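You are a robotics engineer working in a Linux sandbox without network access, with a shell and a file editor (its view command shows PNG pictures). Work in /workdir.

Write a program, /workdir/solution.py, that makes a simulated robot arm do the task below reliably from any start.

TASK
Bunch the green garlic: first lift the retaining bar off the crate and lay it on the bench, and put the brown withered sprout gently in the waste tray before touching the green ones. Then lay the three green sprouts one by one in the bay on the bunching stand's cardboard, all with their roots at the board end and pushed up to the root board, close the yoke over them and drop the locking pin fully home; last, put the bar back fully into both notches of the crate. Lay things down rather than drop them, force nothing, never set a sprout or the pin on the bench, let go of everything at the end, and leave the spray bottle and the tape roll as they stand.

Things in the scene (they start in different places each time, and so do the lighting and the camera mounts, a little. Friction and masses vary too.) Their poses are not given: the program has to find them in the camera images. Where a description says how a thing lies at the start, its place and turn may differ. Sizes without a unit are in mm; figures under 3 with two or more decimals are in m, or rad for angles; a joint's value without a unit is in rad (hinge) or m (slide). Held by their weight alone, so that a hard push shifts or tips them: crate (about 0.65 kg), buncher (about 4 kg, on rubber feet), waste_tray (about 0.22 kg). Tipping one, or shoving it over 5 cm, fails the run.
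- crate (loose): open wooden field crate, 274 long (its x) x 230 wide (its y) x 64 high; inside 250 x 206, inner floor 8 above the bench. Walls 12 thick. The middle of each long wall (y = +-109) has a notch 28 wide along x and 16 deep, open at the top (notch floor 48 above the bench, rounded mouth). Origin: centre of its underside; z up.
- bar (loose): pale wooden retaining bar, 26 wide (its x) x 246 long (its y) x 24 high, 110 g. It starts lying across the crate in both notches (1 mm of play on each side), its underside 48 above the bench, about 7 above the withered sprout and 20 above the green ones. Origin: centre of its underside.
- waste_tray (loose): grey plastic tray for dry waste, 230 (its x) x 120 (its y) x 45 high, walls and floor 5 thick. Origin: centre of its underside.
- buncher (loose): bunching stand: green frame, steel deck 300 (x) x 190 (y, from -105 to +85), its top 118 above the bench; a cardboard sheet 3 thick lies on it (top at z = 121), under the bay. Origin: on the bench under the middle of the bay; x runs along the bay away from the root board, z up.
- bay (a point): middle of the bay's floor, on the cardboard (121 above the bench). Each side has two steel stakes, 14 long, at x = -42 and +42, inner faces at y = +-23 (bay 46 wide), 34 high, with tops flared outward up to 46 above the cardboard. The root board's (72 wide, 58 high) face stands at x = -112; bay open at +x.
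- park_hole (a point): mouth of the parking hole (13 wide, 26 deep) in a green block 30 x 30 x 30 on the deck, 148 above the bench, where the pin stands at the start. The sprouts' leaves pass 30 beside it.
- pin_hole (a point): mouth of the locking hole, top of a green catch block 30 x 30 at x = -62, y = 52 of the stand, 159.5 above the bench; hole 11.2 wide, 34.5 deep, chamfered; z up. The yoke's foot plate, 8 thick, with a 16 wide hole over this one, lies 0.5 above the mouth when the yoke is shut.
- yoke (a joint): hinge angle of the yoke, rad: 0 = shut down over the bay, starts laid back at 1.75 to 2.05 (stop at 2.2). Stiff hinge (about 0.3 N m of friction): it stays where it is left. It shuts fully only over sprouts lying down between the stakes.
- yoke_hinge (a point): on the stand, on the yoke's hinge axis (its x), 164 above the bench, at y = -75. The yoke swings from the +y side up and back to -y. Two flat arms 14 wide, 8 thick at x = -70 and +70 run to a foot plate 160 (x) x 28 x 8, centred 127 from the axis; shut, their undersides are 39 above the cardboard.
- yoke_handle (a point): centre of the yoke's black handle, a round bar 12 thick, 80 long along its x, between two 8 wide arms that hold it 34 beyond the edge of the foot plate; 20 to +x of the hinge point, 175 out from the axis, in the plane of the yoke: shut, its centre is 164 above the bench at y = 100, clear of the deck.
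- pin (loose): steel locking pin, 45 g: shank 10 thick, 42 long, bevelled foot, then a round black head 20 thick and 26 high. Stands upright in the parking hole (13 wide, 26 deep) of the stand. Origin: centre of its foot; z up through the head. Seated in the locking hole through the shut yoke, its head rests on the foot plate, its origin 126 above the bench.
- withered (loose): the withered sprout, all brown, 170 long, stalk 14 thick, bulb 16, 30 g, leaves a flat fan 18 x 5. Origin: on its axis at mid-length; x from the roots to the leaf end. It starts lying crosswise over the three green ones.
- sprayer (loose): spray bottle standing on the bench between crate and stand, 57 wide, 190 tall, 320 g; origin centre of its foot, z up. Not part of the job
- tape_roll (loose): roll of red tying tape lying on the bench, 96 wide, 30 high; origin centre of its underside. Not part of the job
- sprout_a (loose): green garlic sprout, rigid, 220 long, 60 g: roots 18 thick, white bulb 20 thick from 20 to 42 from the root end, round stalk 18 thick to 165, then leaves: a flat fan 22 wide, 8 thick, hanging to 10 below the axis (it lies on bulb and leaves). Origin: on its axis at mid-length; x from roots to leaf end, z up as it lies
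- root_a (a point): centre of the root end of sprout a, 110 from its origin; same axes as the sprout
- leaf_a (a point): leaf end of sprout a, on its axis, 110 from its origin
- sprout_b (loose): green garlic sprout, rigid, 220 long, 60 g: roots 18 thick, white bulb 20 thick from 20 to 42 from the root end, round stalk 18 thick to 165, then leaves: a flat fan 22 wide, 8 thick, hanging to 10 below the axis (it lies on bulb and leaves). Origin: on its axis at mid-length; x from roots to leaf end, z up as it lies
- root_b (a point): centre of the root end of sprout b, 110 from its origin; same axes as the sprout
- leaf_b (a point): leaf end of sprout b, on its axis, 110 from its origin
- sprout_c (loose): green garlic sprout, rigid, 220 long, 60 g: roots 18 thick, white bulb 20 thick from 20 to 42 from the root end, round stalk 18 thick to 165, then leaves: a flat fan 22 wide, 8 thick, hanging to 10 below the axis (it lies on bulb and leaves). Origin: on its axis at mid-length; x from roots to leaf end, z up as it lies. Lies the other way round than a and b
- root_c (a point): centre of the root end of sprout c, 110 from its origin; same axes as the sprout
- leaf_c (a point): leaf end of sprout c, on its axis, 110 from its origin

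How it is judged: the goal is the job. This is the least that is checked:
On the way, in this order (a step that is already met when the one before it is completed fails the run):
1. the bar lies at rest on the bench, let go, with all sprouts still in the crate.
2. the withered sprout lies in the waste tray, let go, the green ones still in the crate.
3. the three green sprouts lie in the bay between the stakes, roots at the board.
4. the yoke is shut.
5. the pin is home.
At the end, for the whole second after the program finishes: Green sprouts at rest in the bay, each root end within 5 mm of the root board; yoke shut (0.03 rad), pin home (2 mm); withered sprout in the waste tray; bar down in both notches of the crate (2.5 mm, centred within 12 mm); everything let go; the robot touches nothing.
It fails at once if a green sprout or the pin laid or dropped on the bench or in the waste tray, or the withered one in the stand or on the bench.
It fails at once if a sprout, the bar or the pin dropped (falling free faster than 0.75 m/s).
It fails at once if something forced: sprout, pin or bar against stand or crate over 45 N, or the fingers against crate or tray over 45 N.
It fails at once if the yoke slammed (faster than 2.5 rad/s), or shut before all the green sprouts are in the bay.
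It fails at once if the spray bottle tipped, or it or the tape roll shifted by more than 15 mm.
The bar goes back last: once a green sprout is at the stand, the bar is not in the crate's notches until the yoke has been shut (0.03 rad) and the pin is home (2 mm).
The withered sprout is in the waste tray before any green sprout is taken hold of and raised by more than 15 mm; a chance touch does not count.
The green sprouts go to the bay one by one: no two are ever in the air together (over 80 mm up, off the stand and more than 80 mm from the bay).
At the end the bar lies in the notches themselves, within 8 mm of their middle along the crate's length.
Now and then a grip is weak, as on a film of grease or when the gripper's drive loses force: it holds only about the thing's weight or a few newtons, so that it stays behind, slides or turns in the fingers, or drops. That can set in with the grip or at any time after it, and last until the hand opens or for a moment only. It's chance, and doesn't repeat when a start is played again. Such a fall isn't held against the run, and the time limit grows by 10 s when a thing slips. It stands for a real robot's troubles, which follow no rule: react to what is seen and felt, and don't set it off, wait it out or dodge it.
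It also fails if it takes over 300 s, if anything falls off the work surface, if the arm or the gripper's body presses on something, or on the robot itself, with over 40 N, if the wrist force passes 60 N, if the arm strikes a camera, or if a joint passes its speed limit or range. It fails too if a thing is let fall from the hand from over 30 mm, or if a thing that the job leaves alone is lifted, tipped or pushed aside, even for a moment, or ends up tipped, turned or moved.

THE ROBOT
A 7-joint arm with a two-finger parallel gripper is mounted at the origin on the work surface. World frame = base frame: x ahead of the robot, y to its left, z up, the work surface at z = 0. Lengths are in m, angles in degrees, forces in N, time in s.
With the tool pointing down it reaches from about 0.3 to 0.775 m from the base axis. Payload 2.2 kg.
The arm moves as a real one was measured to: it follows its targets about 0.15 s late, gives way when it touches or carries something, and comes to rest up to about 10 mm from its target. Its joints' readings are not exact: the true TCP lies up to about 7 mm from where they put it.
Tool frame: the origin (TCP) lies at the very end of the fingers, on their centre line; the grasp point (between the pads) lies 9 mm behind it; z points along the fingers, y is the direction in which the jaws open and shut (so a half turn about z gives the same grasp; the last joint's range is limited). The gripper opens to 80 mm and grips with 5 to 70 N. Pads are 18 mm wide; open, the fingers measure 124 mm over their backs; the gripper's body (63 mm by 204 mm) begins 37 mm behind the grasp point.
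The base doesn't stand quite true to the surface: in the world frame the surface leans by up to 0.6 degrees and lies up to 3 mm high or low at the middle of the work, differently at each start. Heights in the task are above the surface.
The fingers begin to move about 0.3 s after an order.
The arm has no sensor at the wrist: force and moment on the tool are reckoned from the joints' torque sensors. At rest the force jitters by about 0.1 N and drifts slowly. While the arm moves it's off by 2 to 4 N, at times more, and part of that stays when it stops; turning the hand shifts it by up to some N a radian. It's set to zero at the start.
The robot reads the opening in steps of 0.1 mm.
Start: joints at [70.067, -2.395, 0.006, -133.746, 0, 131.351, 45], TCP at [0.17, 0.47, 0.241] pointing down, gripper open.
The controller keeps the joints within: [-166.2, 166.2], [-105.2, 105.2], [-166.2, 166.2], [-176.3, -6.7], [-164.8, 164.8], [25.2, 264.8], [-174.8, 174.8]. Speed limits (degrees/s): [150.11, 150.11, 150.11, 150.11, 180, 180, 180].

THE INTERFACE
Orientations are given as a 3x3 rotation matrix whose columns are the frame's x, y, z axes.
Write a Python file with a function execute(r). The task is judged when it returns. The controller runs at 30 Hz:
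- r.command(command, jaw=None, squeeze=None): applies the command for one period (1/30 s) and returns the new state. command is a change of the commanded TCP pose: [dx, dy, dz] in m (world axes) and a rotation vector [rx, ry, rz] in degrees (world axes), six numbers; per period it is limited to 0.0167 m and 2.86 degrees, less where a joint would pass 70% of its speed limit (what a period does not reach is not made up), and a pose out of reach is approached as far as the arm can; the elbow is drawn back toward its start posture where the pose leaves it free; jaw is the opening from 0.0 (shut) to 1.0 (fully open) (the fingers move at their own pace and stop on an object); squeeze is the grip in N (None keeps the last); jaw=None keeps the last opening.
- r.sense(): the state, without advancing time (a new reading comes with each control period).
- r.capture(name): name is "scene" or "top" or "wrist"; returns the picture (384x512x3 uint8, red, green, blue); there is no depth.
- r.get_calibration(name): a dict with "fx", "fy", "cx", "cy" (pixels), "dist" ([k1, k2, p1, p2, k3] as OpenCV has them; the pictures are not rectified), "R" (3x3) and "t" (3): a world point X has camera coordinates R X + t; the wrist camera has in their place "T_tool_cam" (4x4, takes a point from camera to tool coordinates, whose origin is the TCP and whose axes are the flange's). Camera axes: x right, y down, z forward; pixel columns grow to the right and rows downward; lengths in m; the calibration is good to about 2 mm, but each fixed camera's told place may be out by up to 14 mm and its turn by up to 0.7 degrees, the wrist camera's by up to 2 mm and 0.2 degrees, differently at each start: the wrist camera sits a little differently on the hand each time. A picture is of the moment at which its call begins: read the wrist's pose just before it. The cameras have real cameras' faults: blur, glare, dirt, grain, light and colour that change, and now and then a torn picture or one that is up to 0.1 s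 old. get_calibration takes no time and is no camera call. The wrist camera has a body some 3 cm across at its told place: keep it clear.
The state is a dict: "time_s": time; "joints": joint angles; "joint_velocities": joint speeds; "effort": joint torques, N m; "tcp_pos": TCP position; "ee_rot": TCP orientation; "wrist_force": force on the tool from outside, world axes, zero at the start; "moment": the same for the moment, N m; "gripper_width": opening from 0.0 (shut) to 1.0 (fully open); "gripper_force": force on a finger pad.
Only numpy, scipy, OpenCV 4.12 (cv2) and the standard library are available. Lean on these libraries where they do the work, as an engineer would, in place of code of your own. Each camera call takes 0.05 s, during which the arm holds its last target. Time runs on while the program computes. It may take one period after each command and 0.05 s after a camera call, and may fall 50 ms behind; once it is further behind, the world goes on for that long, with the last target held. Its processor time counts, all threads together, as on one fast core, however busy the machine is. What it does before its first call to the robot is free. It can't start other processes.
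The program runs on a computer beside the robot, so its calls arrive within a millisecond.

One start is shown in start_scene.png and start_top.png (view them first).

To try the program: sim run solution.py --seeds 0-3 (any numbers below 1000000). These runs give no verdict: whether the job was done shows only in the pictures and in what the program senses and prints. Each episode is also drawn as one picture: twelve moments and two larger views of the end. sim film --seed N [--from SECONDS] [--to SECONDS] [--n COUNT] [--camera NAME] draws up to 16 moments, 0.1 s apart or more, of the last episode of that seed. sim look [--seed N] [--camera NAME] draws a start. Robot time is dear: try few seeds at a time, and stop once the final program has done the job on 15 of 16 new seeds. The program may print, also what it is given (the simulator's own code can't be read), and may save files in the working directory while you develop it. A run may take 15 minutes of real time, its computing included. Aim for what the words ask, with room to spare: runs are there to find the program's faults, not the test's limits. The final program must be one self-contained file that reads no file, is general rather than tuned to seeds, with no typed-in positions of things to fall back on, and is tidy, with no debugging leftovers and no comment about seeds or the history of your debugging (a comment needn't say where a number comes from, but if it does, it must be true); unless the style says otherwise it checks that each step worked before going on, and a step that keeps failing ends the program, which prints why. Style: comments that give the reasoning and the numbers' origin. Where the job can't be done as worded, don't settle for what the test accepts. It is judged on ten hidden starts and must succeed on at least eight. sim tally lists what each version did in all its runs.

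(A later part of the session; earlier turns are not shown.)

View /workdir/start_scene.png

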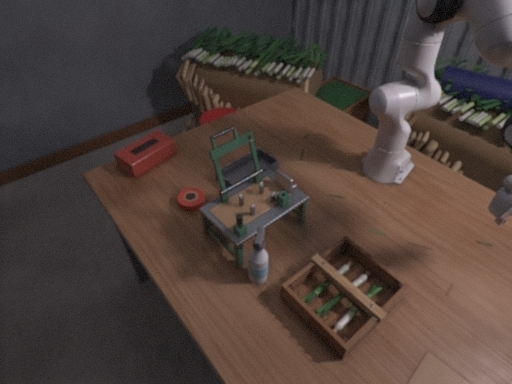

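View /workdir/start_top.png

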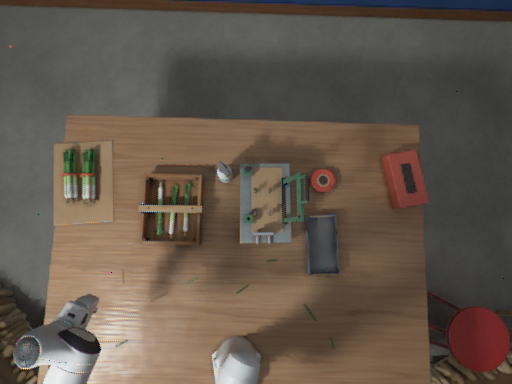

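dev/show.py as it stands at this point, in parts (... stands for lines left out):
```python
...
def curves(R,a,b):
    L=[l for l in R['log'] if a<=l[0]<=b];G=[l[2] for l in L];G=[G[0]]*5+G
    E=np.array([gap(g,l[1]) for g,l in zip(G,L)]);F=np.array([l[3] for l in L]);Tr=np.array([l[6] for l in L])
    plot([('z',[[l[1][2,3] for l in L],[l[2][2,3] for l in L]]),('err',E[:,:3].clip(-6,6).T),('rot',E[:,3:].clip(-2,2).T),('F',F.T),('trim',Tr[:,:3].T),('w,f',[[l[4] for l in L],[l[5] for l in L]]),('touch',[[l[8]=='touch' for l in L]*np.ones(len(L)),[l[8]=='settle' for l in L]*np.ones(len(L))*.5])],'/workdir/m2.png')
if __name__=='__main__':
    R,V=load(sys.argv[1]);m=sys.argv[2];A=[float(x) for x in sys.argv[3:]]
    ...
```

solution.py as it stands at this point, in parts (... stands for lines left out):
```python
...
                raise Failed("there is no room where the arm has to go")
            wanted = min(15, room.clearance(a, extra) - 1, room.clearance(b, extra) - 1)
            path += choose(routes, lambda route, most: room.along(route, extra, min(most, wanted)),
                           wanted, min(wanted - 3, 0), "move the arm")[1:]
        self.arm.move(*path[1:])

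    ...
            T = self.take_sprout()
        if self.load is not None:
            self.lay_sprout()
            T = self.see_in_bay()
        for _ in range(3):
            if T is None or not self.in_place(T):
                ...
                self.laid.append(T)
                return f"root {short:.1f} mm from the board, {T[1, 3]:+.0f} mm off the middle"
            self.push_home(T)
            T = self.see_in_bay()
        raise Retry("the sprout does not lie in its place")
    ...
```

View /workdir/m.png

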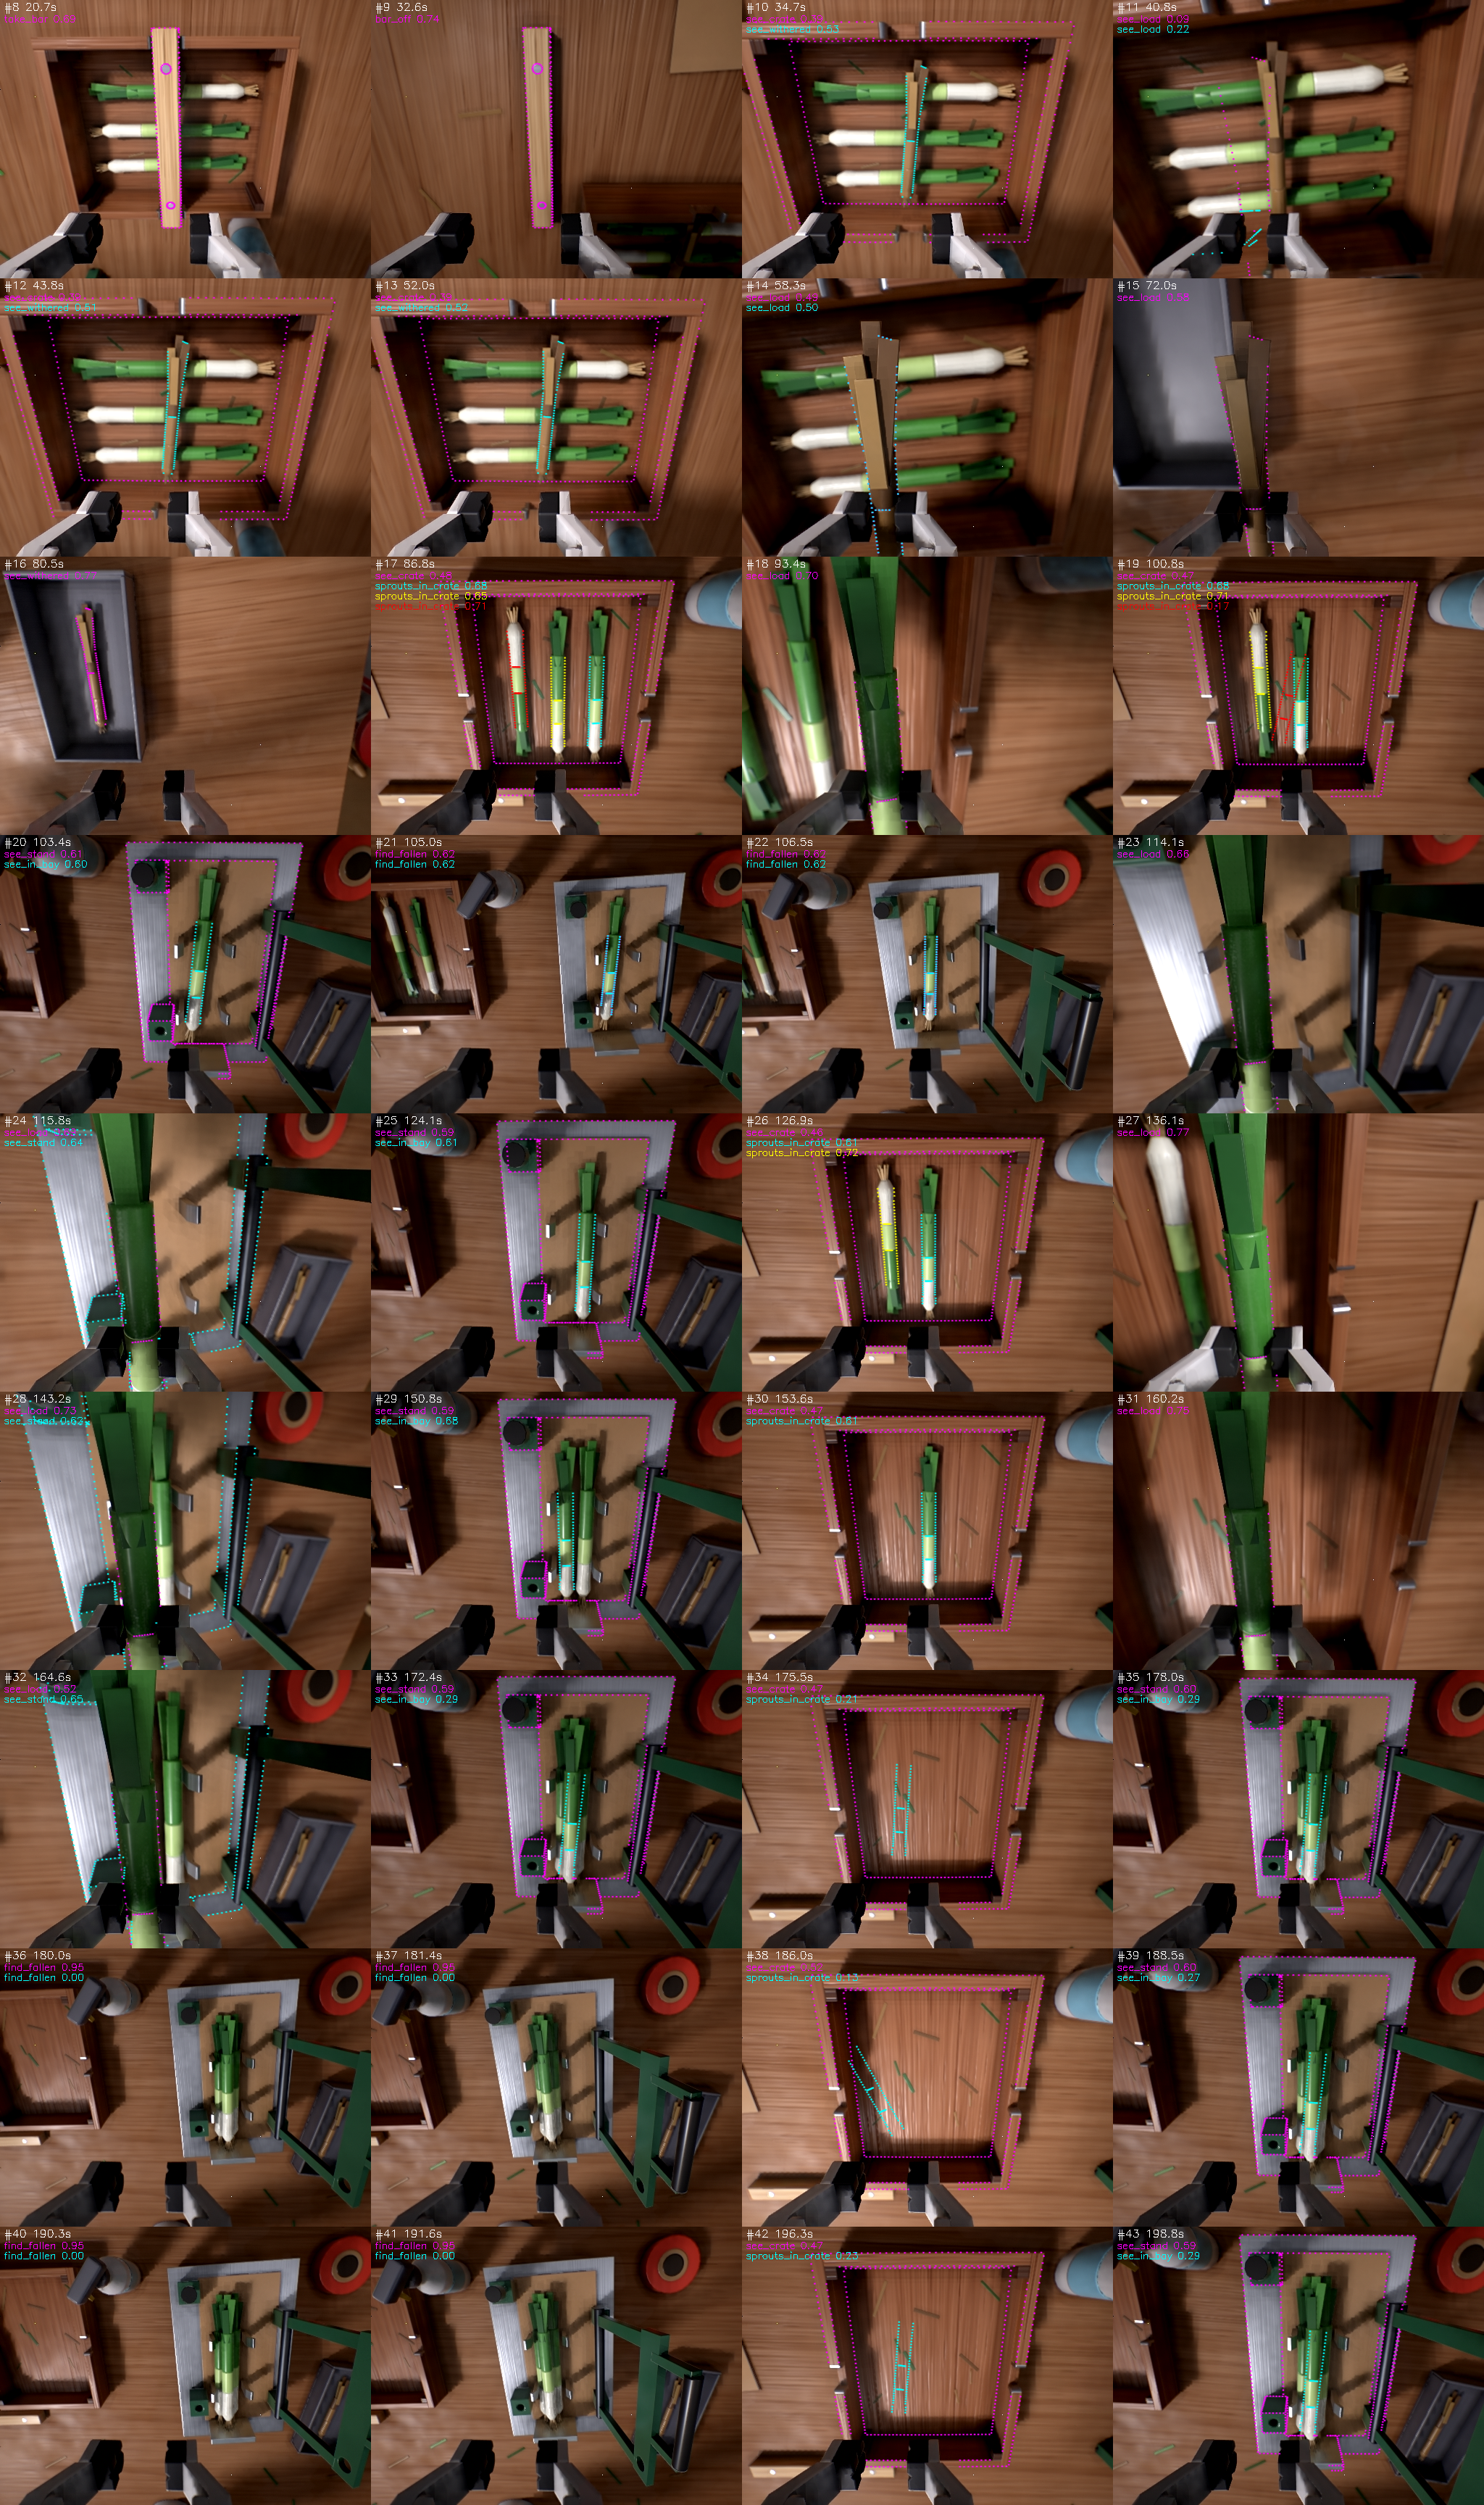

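```bash
cd /workdir/dev && cat > q4.py <<'E'
from show import *
out=[]
for tag,i in (('35311',33),('69853',25),('28566',26),('62333',26),('62333',27),('45986',27)):
    R,V=load(tag);v=V[i];im=big(v,3);raw=im.copy()
    for vi,Ts,e,b,st,T,q,oth,nm in R['fits']:
        if i in vi and nm=='see_in_bay':
            s=Shape();s.edges,s.boxes=e,b;dots(im,v,s,T,COL[0],3,oth);u=(v.project(T[:3,3])*3).astype(int)
    out.append(np.hstack([a[150:1000,u[0]-160:u[0]+160] for a in(raw,im)]))
sheet(out,'/workdir/m2.png',3)
E
python3 q4.py; python3 show.py 30955 t | cut -c1-150 | sed -n '30,200p' | grep -v "move the arm"; python3 show.py 30955 p 8 32
```

View /workdir/m2.png

View /workdir/m.png

```text
  20.8   fit take_bar #8 q=0.67 d=[ 0.4  0.5 -0.   0.   0.   0.2] p=[554.6 209.5  47.3]
  20.8       search take_bar [1.1]
  24.7 grip 0.7s (26, 35) None w=25.6 stand[ 78.2 378.2  60.1] crate[-2.8  2.6 58.3]
  30.4   fit find_fallen #10 q=0.72 d=[-2.  -6.4 -1.8 -0.7  0.  -2.8] p=[558.8 208.3  46.2]
  30.4   fit find_fallen #10 q=0.73 d=[ 0.   0.   0.1 -0.   0.   0. ] p=[558.8 208.4  46.3]
  30.4       search find_fallen [0.76]
  30.4       search find_fallen [0.75]
  30.4       search find_fallen [0.69]
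  33.5   fit take_bar #11 q=0.69 d=[-0.1  0.2  0.6 -0.   0.   0.1] p=[556.7 208.7  46.9]
  33.5       search take_bar [1.14]
  37.4 grip 0.7s (26, 35) None w=25.6 stand[ 79.8 376.9  59.5] crate[-1.   1.5 57.6]
  38.2     choose lay the bar down n=28 room=39.4/30 cpu=0.06 (-190, 180)
  44.8   fit find_fallen #13 q=0.50 d=[ 5.2 14.1 26.9  7.4 -0.  -2.7] p=[476.6 262.6  48.9]
  44.8   fit find_fallen #13 q=0.49 d=[ 0.7  1.9  2.3  0.7 -0.  -0.2] p=[476.8 264.   51.7]
  44.8       search find_fallen [0.65]
  44.8       search find_fallen [0.65]
  44.8       search find_fallen [0.61]
  49.0   fit take_bar #14 q=0.37 d=[ 0.5 -0.   0.3  0.  -0.   0.3] p=[474.2 263.7  52.3]
  49.0       search take_bar [0.85]
  52.6 grip 0.7s (26, 35) None w=25.8 stand[  2.  433.2  64.3] crate[-84.1  49.8  62.5]
  53.4     choose lay the bar down n=28 room=39.4/30 cpu=0.07 (-190, 180)
  57.3 touch 1.2s (array([-0., -0., -1.]), 27) True w=25.8 stand[-89.6 573.3  21.7] crate[-189.3  180.    20. ]
  60.6   fit bar_off #15 q=0.80 d=[ 2.1 -3.2  1.2 -0.2  0.  -0.1] p=[378.7 392.5  -0.3]
  60.6     choose reach into the tray n=46 room=3.1/0 cpu=0.43 (-13, -9, -18, 8, 0, 0)
  63.0   fit see_crate #16 q=0.36 d=[-1.2  0.3  1.   0.   0.   0.3] p=[555.8 206.9   0.4]
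  63.0   fit see_withered #16 q=0.57 d=[-0.4 -0.2 -0.   0.   0.  -0.6] p=[553.2 194.9  34.5]
  63.0     choose grip the sprout n=1 room=23.1/2 cpu=0.02 (0, 0, 0, 0)
  63.0       search see_crate [0.21]
  63.0       search see_withered [0.28]
  66.9 touch 1.3s (array([-0., -0., -1.]), np.float64(20.453725799202935)) False w=28.0 stand[ 76.7 363.7  30.5] crate[ -1.8 -12.2  27.6]
  67.5 grip 0.6s (14, 30) None w=13.1 stand[ 77.1 363.9  30.6] crate[ -1.4 -12.1  27.7]
  69.2   fit see_load #17 q=0.33 d=[-0.1  0.3  0.9 -0.   1.8 -0. ] p=[553.3 194.2 115.4]
  69.2   fit see_load #17 q=0.37 d=[ -0.1   0.3   0.6   0.  -10.9   0.3] p=[553.3 194.4 115.1]
  69.2     choose reach into the tray n=26 room=2.9/0 cpu=0.29 (-13, -9, -18, 8, 0, np.float64(0.2880728567166102))
  76.9   fit see_load #18 q=0.65 d=[ 0.7  0.4  0.2  0.  -1.7  0. ] p=[ 383.4 -523.9  122.3]
  80.0 touch 0.6s (array([-0., -0., -1.]), np.float64(30.852939296635626)) True w=13.1 stand[ -76.4 -258.    21.3] crate[ -94.8 -645.8   19.2]
  84.0   fit see_withered #19 q=0.78 d=[-0.3 -0.1  0.1  0.  -0.   0.7] p=[ 435.8 -431.3   12.9]
  84.0       search see_withered [0.14]
  90.4   fit see_crate #20 q=0.36 d=[-0.7 -0.8 -0.6 -0.  -0.3 -0. ] p=[556.6 207.5  -0.3]
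  90.4   fit sprouts_in_crate #20 q=0.79 d=[ 0.5 -1.2 -0.  -0.  -0.   0.3] p=[556.4 144.5  18.2]
  90.4   fit sprouts_in_crate #20 q=0.85 d=[ 2.  -0.3 -0.1 -0.  -0.   1.4] p=[554.5 207.4  17.7]
  90.4   fit sprouts_in_crate #20 q=0.81 d=[-0.   1.2 -0.  -0.   0.  -0.1] p=[558.9 260.4  17.3]
  90.4     choose lay a sprout in the bay n=1 room=6.0/2 cpu=0.02 (13, -2)
  90.4     choose grip the sprout n=17 room=2.7/2 cpu=0.18 (-2, 12, 0, 0)
  90.4       search see_crate [0.28]
  90.4       search sprouts_in_crate [1.32, 1.29, 1.22]
  94.6 touch 1.3s (array([-0., -0., -1.]), np.float64(20.732621176306836)) False w=32.0 stand[ 75.4 312.2  16.3] crate[  1.2 -64.3  14.1]
  95.2 grip 0.6s (18, 30) None w=17.1 stand[ 75.5 313.   15.1] crate[  1.3 -63.5  12.9]
  98.9   fit see_crate #21 q=0.44 d=[-0.8 -0.6  0.8 -0.  -0.1  0. ] p=[557.2 206.9   0.5]
  98.9   fit sprouts_in_crate #21 q=0.78 d=[-0.7  0.1 -0.  -0.  -0.   1.7] p=[557.7 142.9  19. ]
  98.9   fit sprouts_in_crate #21 q=0.84 d=[ 0.3 -0.3 -0.  -0.  -0.   1.4] p=[555.4 206.8  18.4]
  98.9   fit sprouts_in_crate #21 q=0.82 d=[-0.3  1.3 -0.  -0.   0.  -0. ] p=[559.8 259.6  18.1]
  98.9     choose lay a sprout in the bay n=1 room=6.0/2 cpu=0.03 (13, -2)
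  98.9     choose grip the sprout n=17 room=2.5/2 cpu=0.16 (-2, 12, 0, 0)
  98.9       search see_crate [0.3]
  98.9       search sprouts_in_crate [1.32, 1.28, 1.21]
 103.1 touch 1.3s (array([-0., -0., -1.]), np.float64(20.816893505736513)) False w=32.0 stand[ 76.6 310.7  16.5] crate[  1.8 -65.1  13.5]
 103.7 grip 0.6s (18, 30) None w=17.1 stand[ 76.7 310.8  15.8] crate[  1.9 -64.9  12.8]
 105.4   fit see_load #22 q=0.11 d=[-0.1  0.4  1.3  0.  -6.   0.2] p=[556.9 143.2 100.5]
 105.4   fit see_load #22 q=0.11 d=[-0.1  0.4  1.3  0.  -6.   0.2] p=[556.9 143.2 100.5]
 105.4     choose lay a sprout in the bay n=1 room=6.4/2 cpu=0.03 (13, np.float64(-1.5753148259898353))
 108.7   fit see_crate #23 q=0.45 d=[ 0.4 -0.   0.1  0.  -0.   0.1] p=[557.7 206.8   0.6]
 108.7   fit sprouts_in_crate #23 q=0.82 d=[ 0.1 -0.2 -0.  -0.  -0.  -1. ] p=[555.8 208.8  18.5]
 108.7   fit sprouts_in_crate #23 q=0.83 d=[ 0.7  0.8 -0.  -0.  -0.   1.9] p=[555.2 183.9  18.7]
 108.7   fit sprouts_in_crate #23 q=0.82 d=[ 1.4 -0.5  0.  -0.   0.  -0.1] p=[560.5 259.5  18.2]
 108.7     choose lay a sprout in the bay n=1 room=6.0/2 cpu=0.02 (13, -2)
 108.7     choose grip the sprout n=9 room=3.3/2 cpu=0.09 (-2, 9, 0, 0)
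 108.7       search see_crate [0.29]
 108.7       search sprouts_in_crate [1.28, 1.21, 1.2]
 115.5 touch 1.4s (array([-0., -0., -1.]), np.float64(19.958702219406916)) False w=32.0 stand[ 89.3 428.5  15.3] crate[ 2.8 53.5 12.1]
 116.1 grip 0.6s (18, 30) None w=17.1 stand[ 89.4 429.8  14.9] crate[ 2.8 54.7 11.7]
 117.8   fit see_load #24 q=0.73 d=[-0.1  0.3 -2.1  0.   2.4  0.3] p=[560.3 260.   96.6]
 117.8     choose lay a sprout in the bay n=1 room=5.9/2 cpu=0.04 (13, np.float64(-2.116002115145079))
 124.9   fit see_load #25 q=0.83 d=[ 0.6  0.3 -2.7  0.   1.4  0.2] p=[ 503.1 -151.7  238. ]
 124.9   fit see_stand #25 q=0.58 d=[0.  3.7 0.6 0.2 0.1 0.2] p=[ 495.3 -168.7    1.6]
 128.4 touch 1.2s (array([-1. , -0.1,  0. ]), 14) False w=17.1 stand[ -8.8 -13.9 135.4] crate[ -51.8 -393.   133.7]
 129.5 touch 1.1s (array([-0., -0., -1.]), np.float64(17.000000000000014)) True w=17.1 stand[ -8.9 -15.  126.4] crate[ -51.9 -394.1  124.8]
 133.3   fit see_stand #26 q=0.54 d=[-0.1 -1.7  0.3 -0.  -0.  -0.1] p=[ 495.3 -170.5    1.9]
 133.3   fit see_in_bay #26 q=0.71 d=[-0.1 -0.9 -0.3 -0.  -0.2 -0.2] p=[ 494.9 -183.7  132.7]
 133.3       search see_in_bay [1.36]
 136.1   fit see_crate #27 q=0.41 d=[-0.3  0.5 -0.6  0.  -0.   0. ] p=[557.4 207.3  -0.1]
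 136.1   fit sprouts_in_crate #27 q=0.84 d=[-0.1 -0.2 -0.  -0.  -0.  -0.9] p=[555.3 209.3  17.9]
 136.1   fit sprouts_in_crate #27 q=0.83 d=[ 0.2 -1.1 -0.  -0.  -0.   0.1] p=[554.7 184.5  18. ]
 136.1     choose lay a sprout in the bay n=1 room=8.0/2 cpu=0.03 (18, -2)
 136.1     choose grip the sprout n=26 room=3.8/2 cpu=0.20 (-2, 6, 14, 0)
 136.1       search see_crate [0.28]
 136.1       search sprouts_in_crate [1.31, 1.24]
 140.3 touch 1.3s (array([-0., -0., -1.]), np.float64(20.704190395103687)) False w=59.9 stand[ 76.2 364.8  12.7] crate[-4.9 -9.7 12.3]
 144.5   fit see_crate #28 q=0.45 d=[-0.9 -0.4  0.5  0.  -0.  -0.1] p=[557.9 206.9   0.4]
 144.5   fit sprouts_in_crate #28 q=0.70 d=[ 0.9  0.8 -0.1 -0.  -0.   1.4] p=[556.7 207.9  18.4]
 144.5   fit sprouts_in_crate #28 q=0.80 d=[ 0.3 -1.9 -0.1 -0.  -0.   0.4] p=[555.5 187.2  18.5]
 144.5     choose lay a sprout in the bay n=1 room=8.0/2 cpu=0.02 (18, -2)
 144.5     choose grip the sprout n=11 room=2.8/2 cpu=0.08 (-2, 6, 7, 0)
 144.5       search see_crate [0.29]
 144.5       search sprouts_in_crate [1.33, 1.25]
 148.5 touch 1.3s (array([-0., -0., -1.]), np.float64(20.64308013484125)) False w=46.1 stand[ 77.  360.1  12.3] crate[ -4.2 -13.8  11.4]
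 152.6   fit see_crate #29 q=0.44 d=[-0.1 -0.1 -0.  -0.  -0.   0. ] p=[557.8 206.8   0.4]
 152.6   fit sprouts_in_crate #29 q=0.85 d=[-0.5 -1.6 -0.  -0.  -0.  -0.2] p=[557.2 203.4  18.4]
 152.6   fit sprouts_in_crate #29 q=0.86 d=[ 1.1 -1.2 -0.  -0.  -0.  -1.1] p=[555.8 180.   18.5]
 152.6     choose lay a sprout in the bay n=1 room=8.0/2 cpu=0.04 (18, -2)
 152.6     choose grip the sprout n=26 room=3.3/2 cpu=0.19 (-2, 6, 14, 0)
 152.6       search see_crate [0.31]
 152.6       search sprouts_in_crate [1.31, 1.22]
 156.7 touch 1.3s (array([-0., -0., -1.]), np.float64(20.723494482218968)) False w=59.9 stand[ 76.8 360.   12.9] crate[ -4.3 -13.9  12.1]
 160.9   fit see_crate #30 q=0.44 d=[ 0.3  0.1 -0.1 -0.  -0.1 -0. ] p=[558.1 206.9   0.3]
 160.9   fit sprouts_in_crate #30 q=0.55 d=[-0.5 -1.8 -0.  -0.  -0.  -0.1] p=[557.5 203.2  18.3]
 160.9   fit sprouts_in_crate #30 q=0.72 d=[ 0.7 -1.2 -0.1 -0.  -0.   0.8] p=[555.7 184.   18.4]
 160.9     choose lay a sprout in the bay n=1 room=8.0/2 cpu=0.03 (18, -2)
 160.9     choose grip the sprout n=11 room=2.9/2 cpu=0.13 (-2, 6, 7, 0)
 160.9       search see_crate [0.3]
 160.9       search sprouts_in_crate [1.31, 1.25]
 165.0 touch 1.3s (array([-0., -0., -1.]), np.float64(20.709387202225493)) False w=46.1 stand[ 77.  357.1  12.3] crate[ -4.  -16.9  11.5]
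 169.1   fit see_crate #31 q=0.45 d=[-0.1  0.   0.1  0.   0.1  0. ] p=[558.  207.    0.4]
 169.1   fit sprouts_in_crate #31 q=0.65 d=[-0.1 -1.3  0.  -0.  -0.  -0.3] p=[557.6 199.8  18.5]
 169.1   fit sprouts_in_crate #31 q=0.71 d=[ 0.9 -0.5 -0.1 -0.  -0.   0.4] p=[555.7 180.7  18.5]
 169.1     choose lay a sprout in the bay n=1 room=8.0/2 cpu=0.02 (18, -2)
 169.1     choose grip the sprout n=11 room=2.7/2 cpu=0.12 (-2, 6, 7, 0)
 169.1       search see_crate [0.31]
 169.1       search sprouts_in_crate [1.3, 1.26]
 173.2 touch 1.3s (array([-0., -0., -1.]), np.float64(20.75396481707399)) False w=46.1 stand[ 76.8 353.9  12.4] crate[ -3.8 -20.2  11.5]
settles [0.9 0.9 0.9 0.9 0.2 0.2 0.9 1.2 0.8 0.5 0.2 1.4 0.4 0.9 0.8 1.  0.3 0.8 0.5 0.8 0.2 0.1 0.4 0.6 0.8 0.9 0.7 0.8 0.2 0.7 0.9 0.2 0.9 0.8 0.9 0
```

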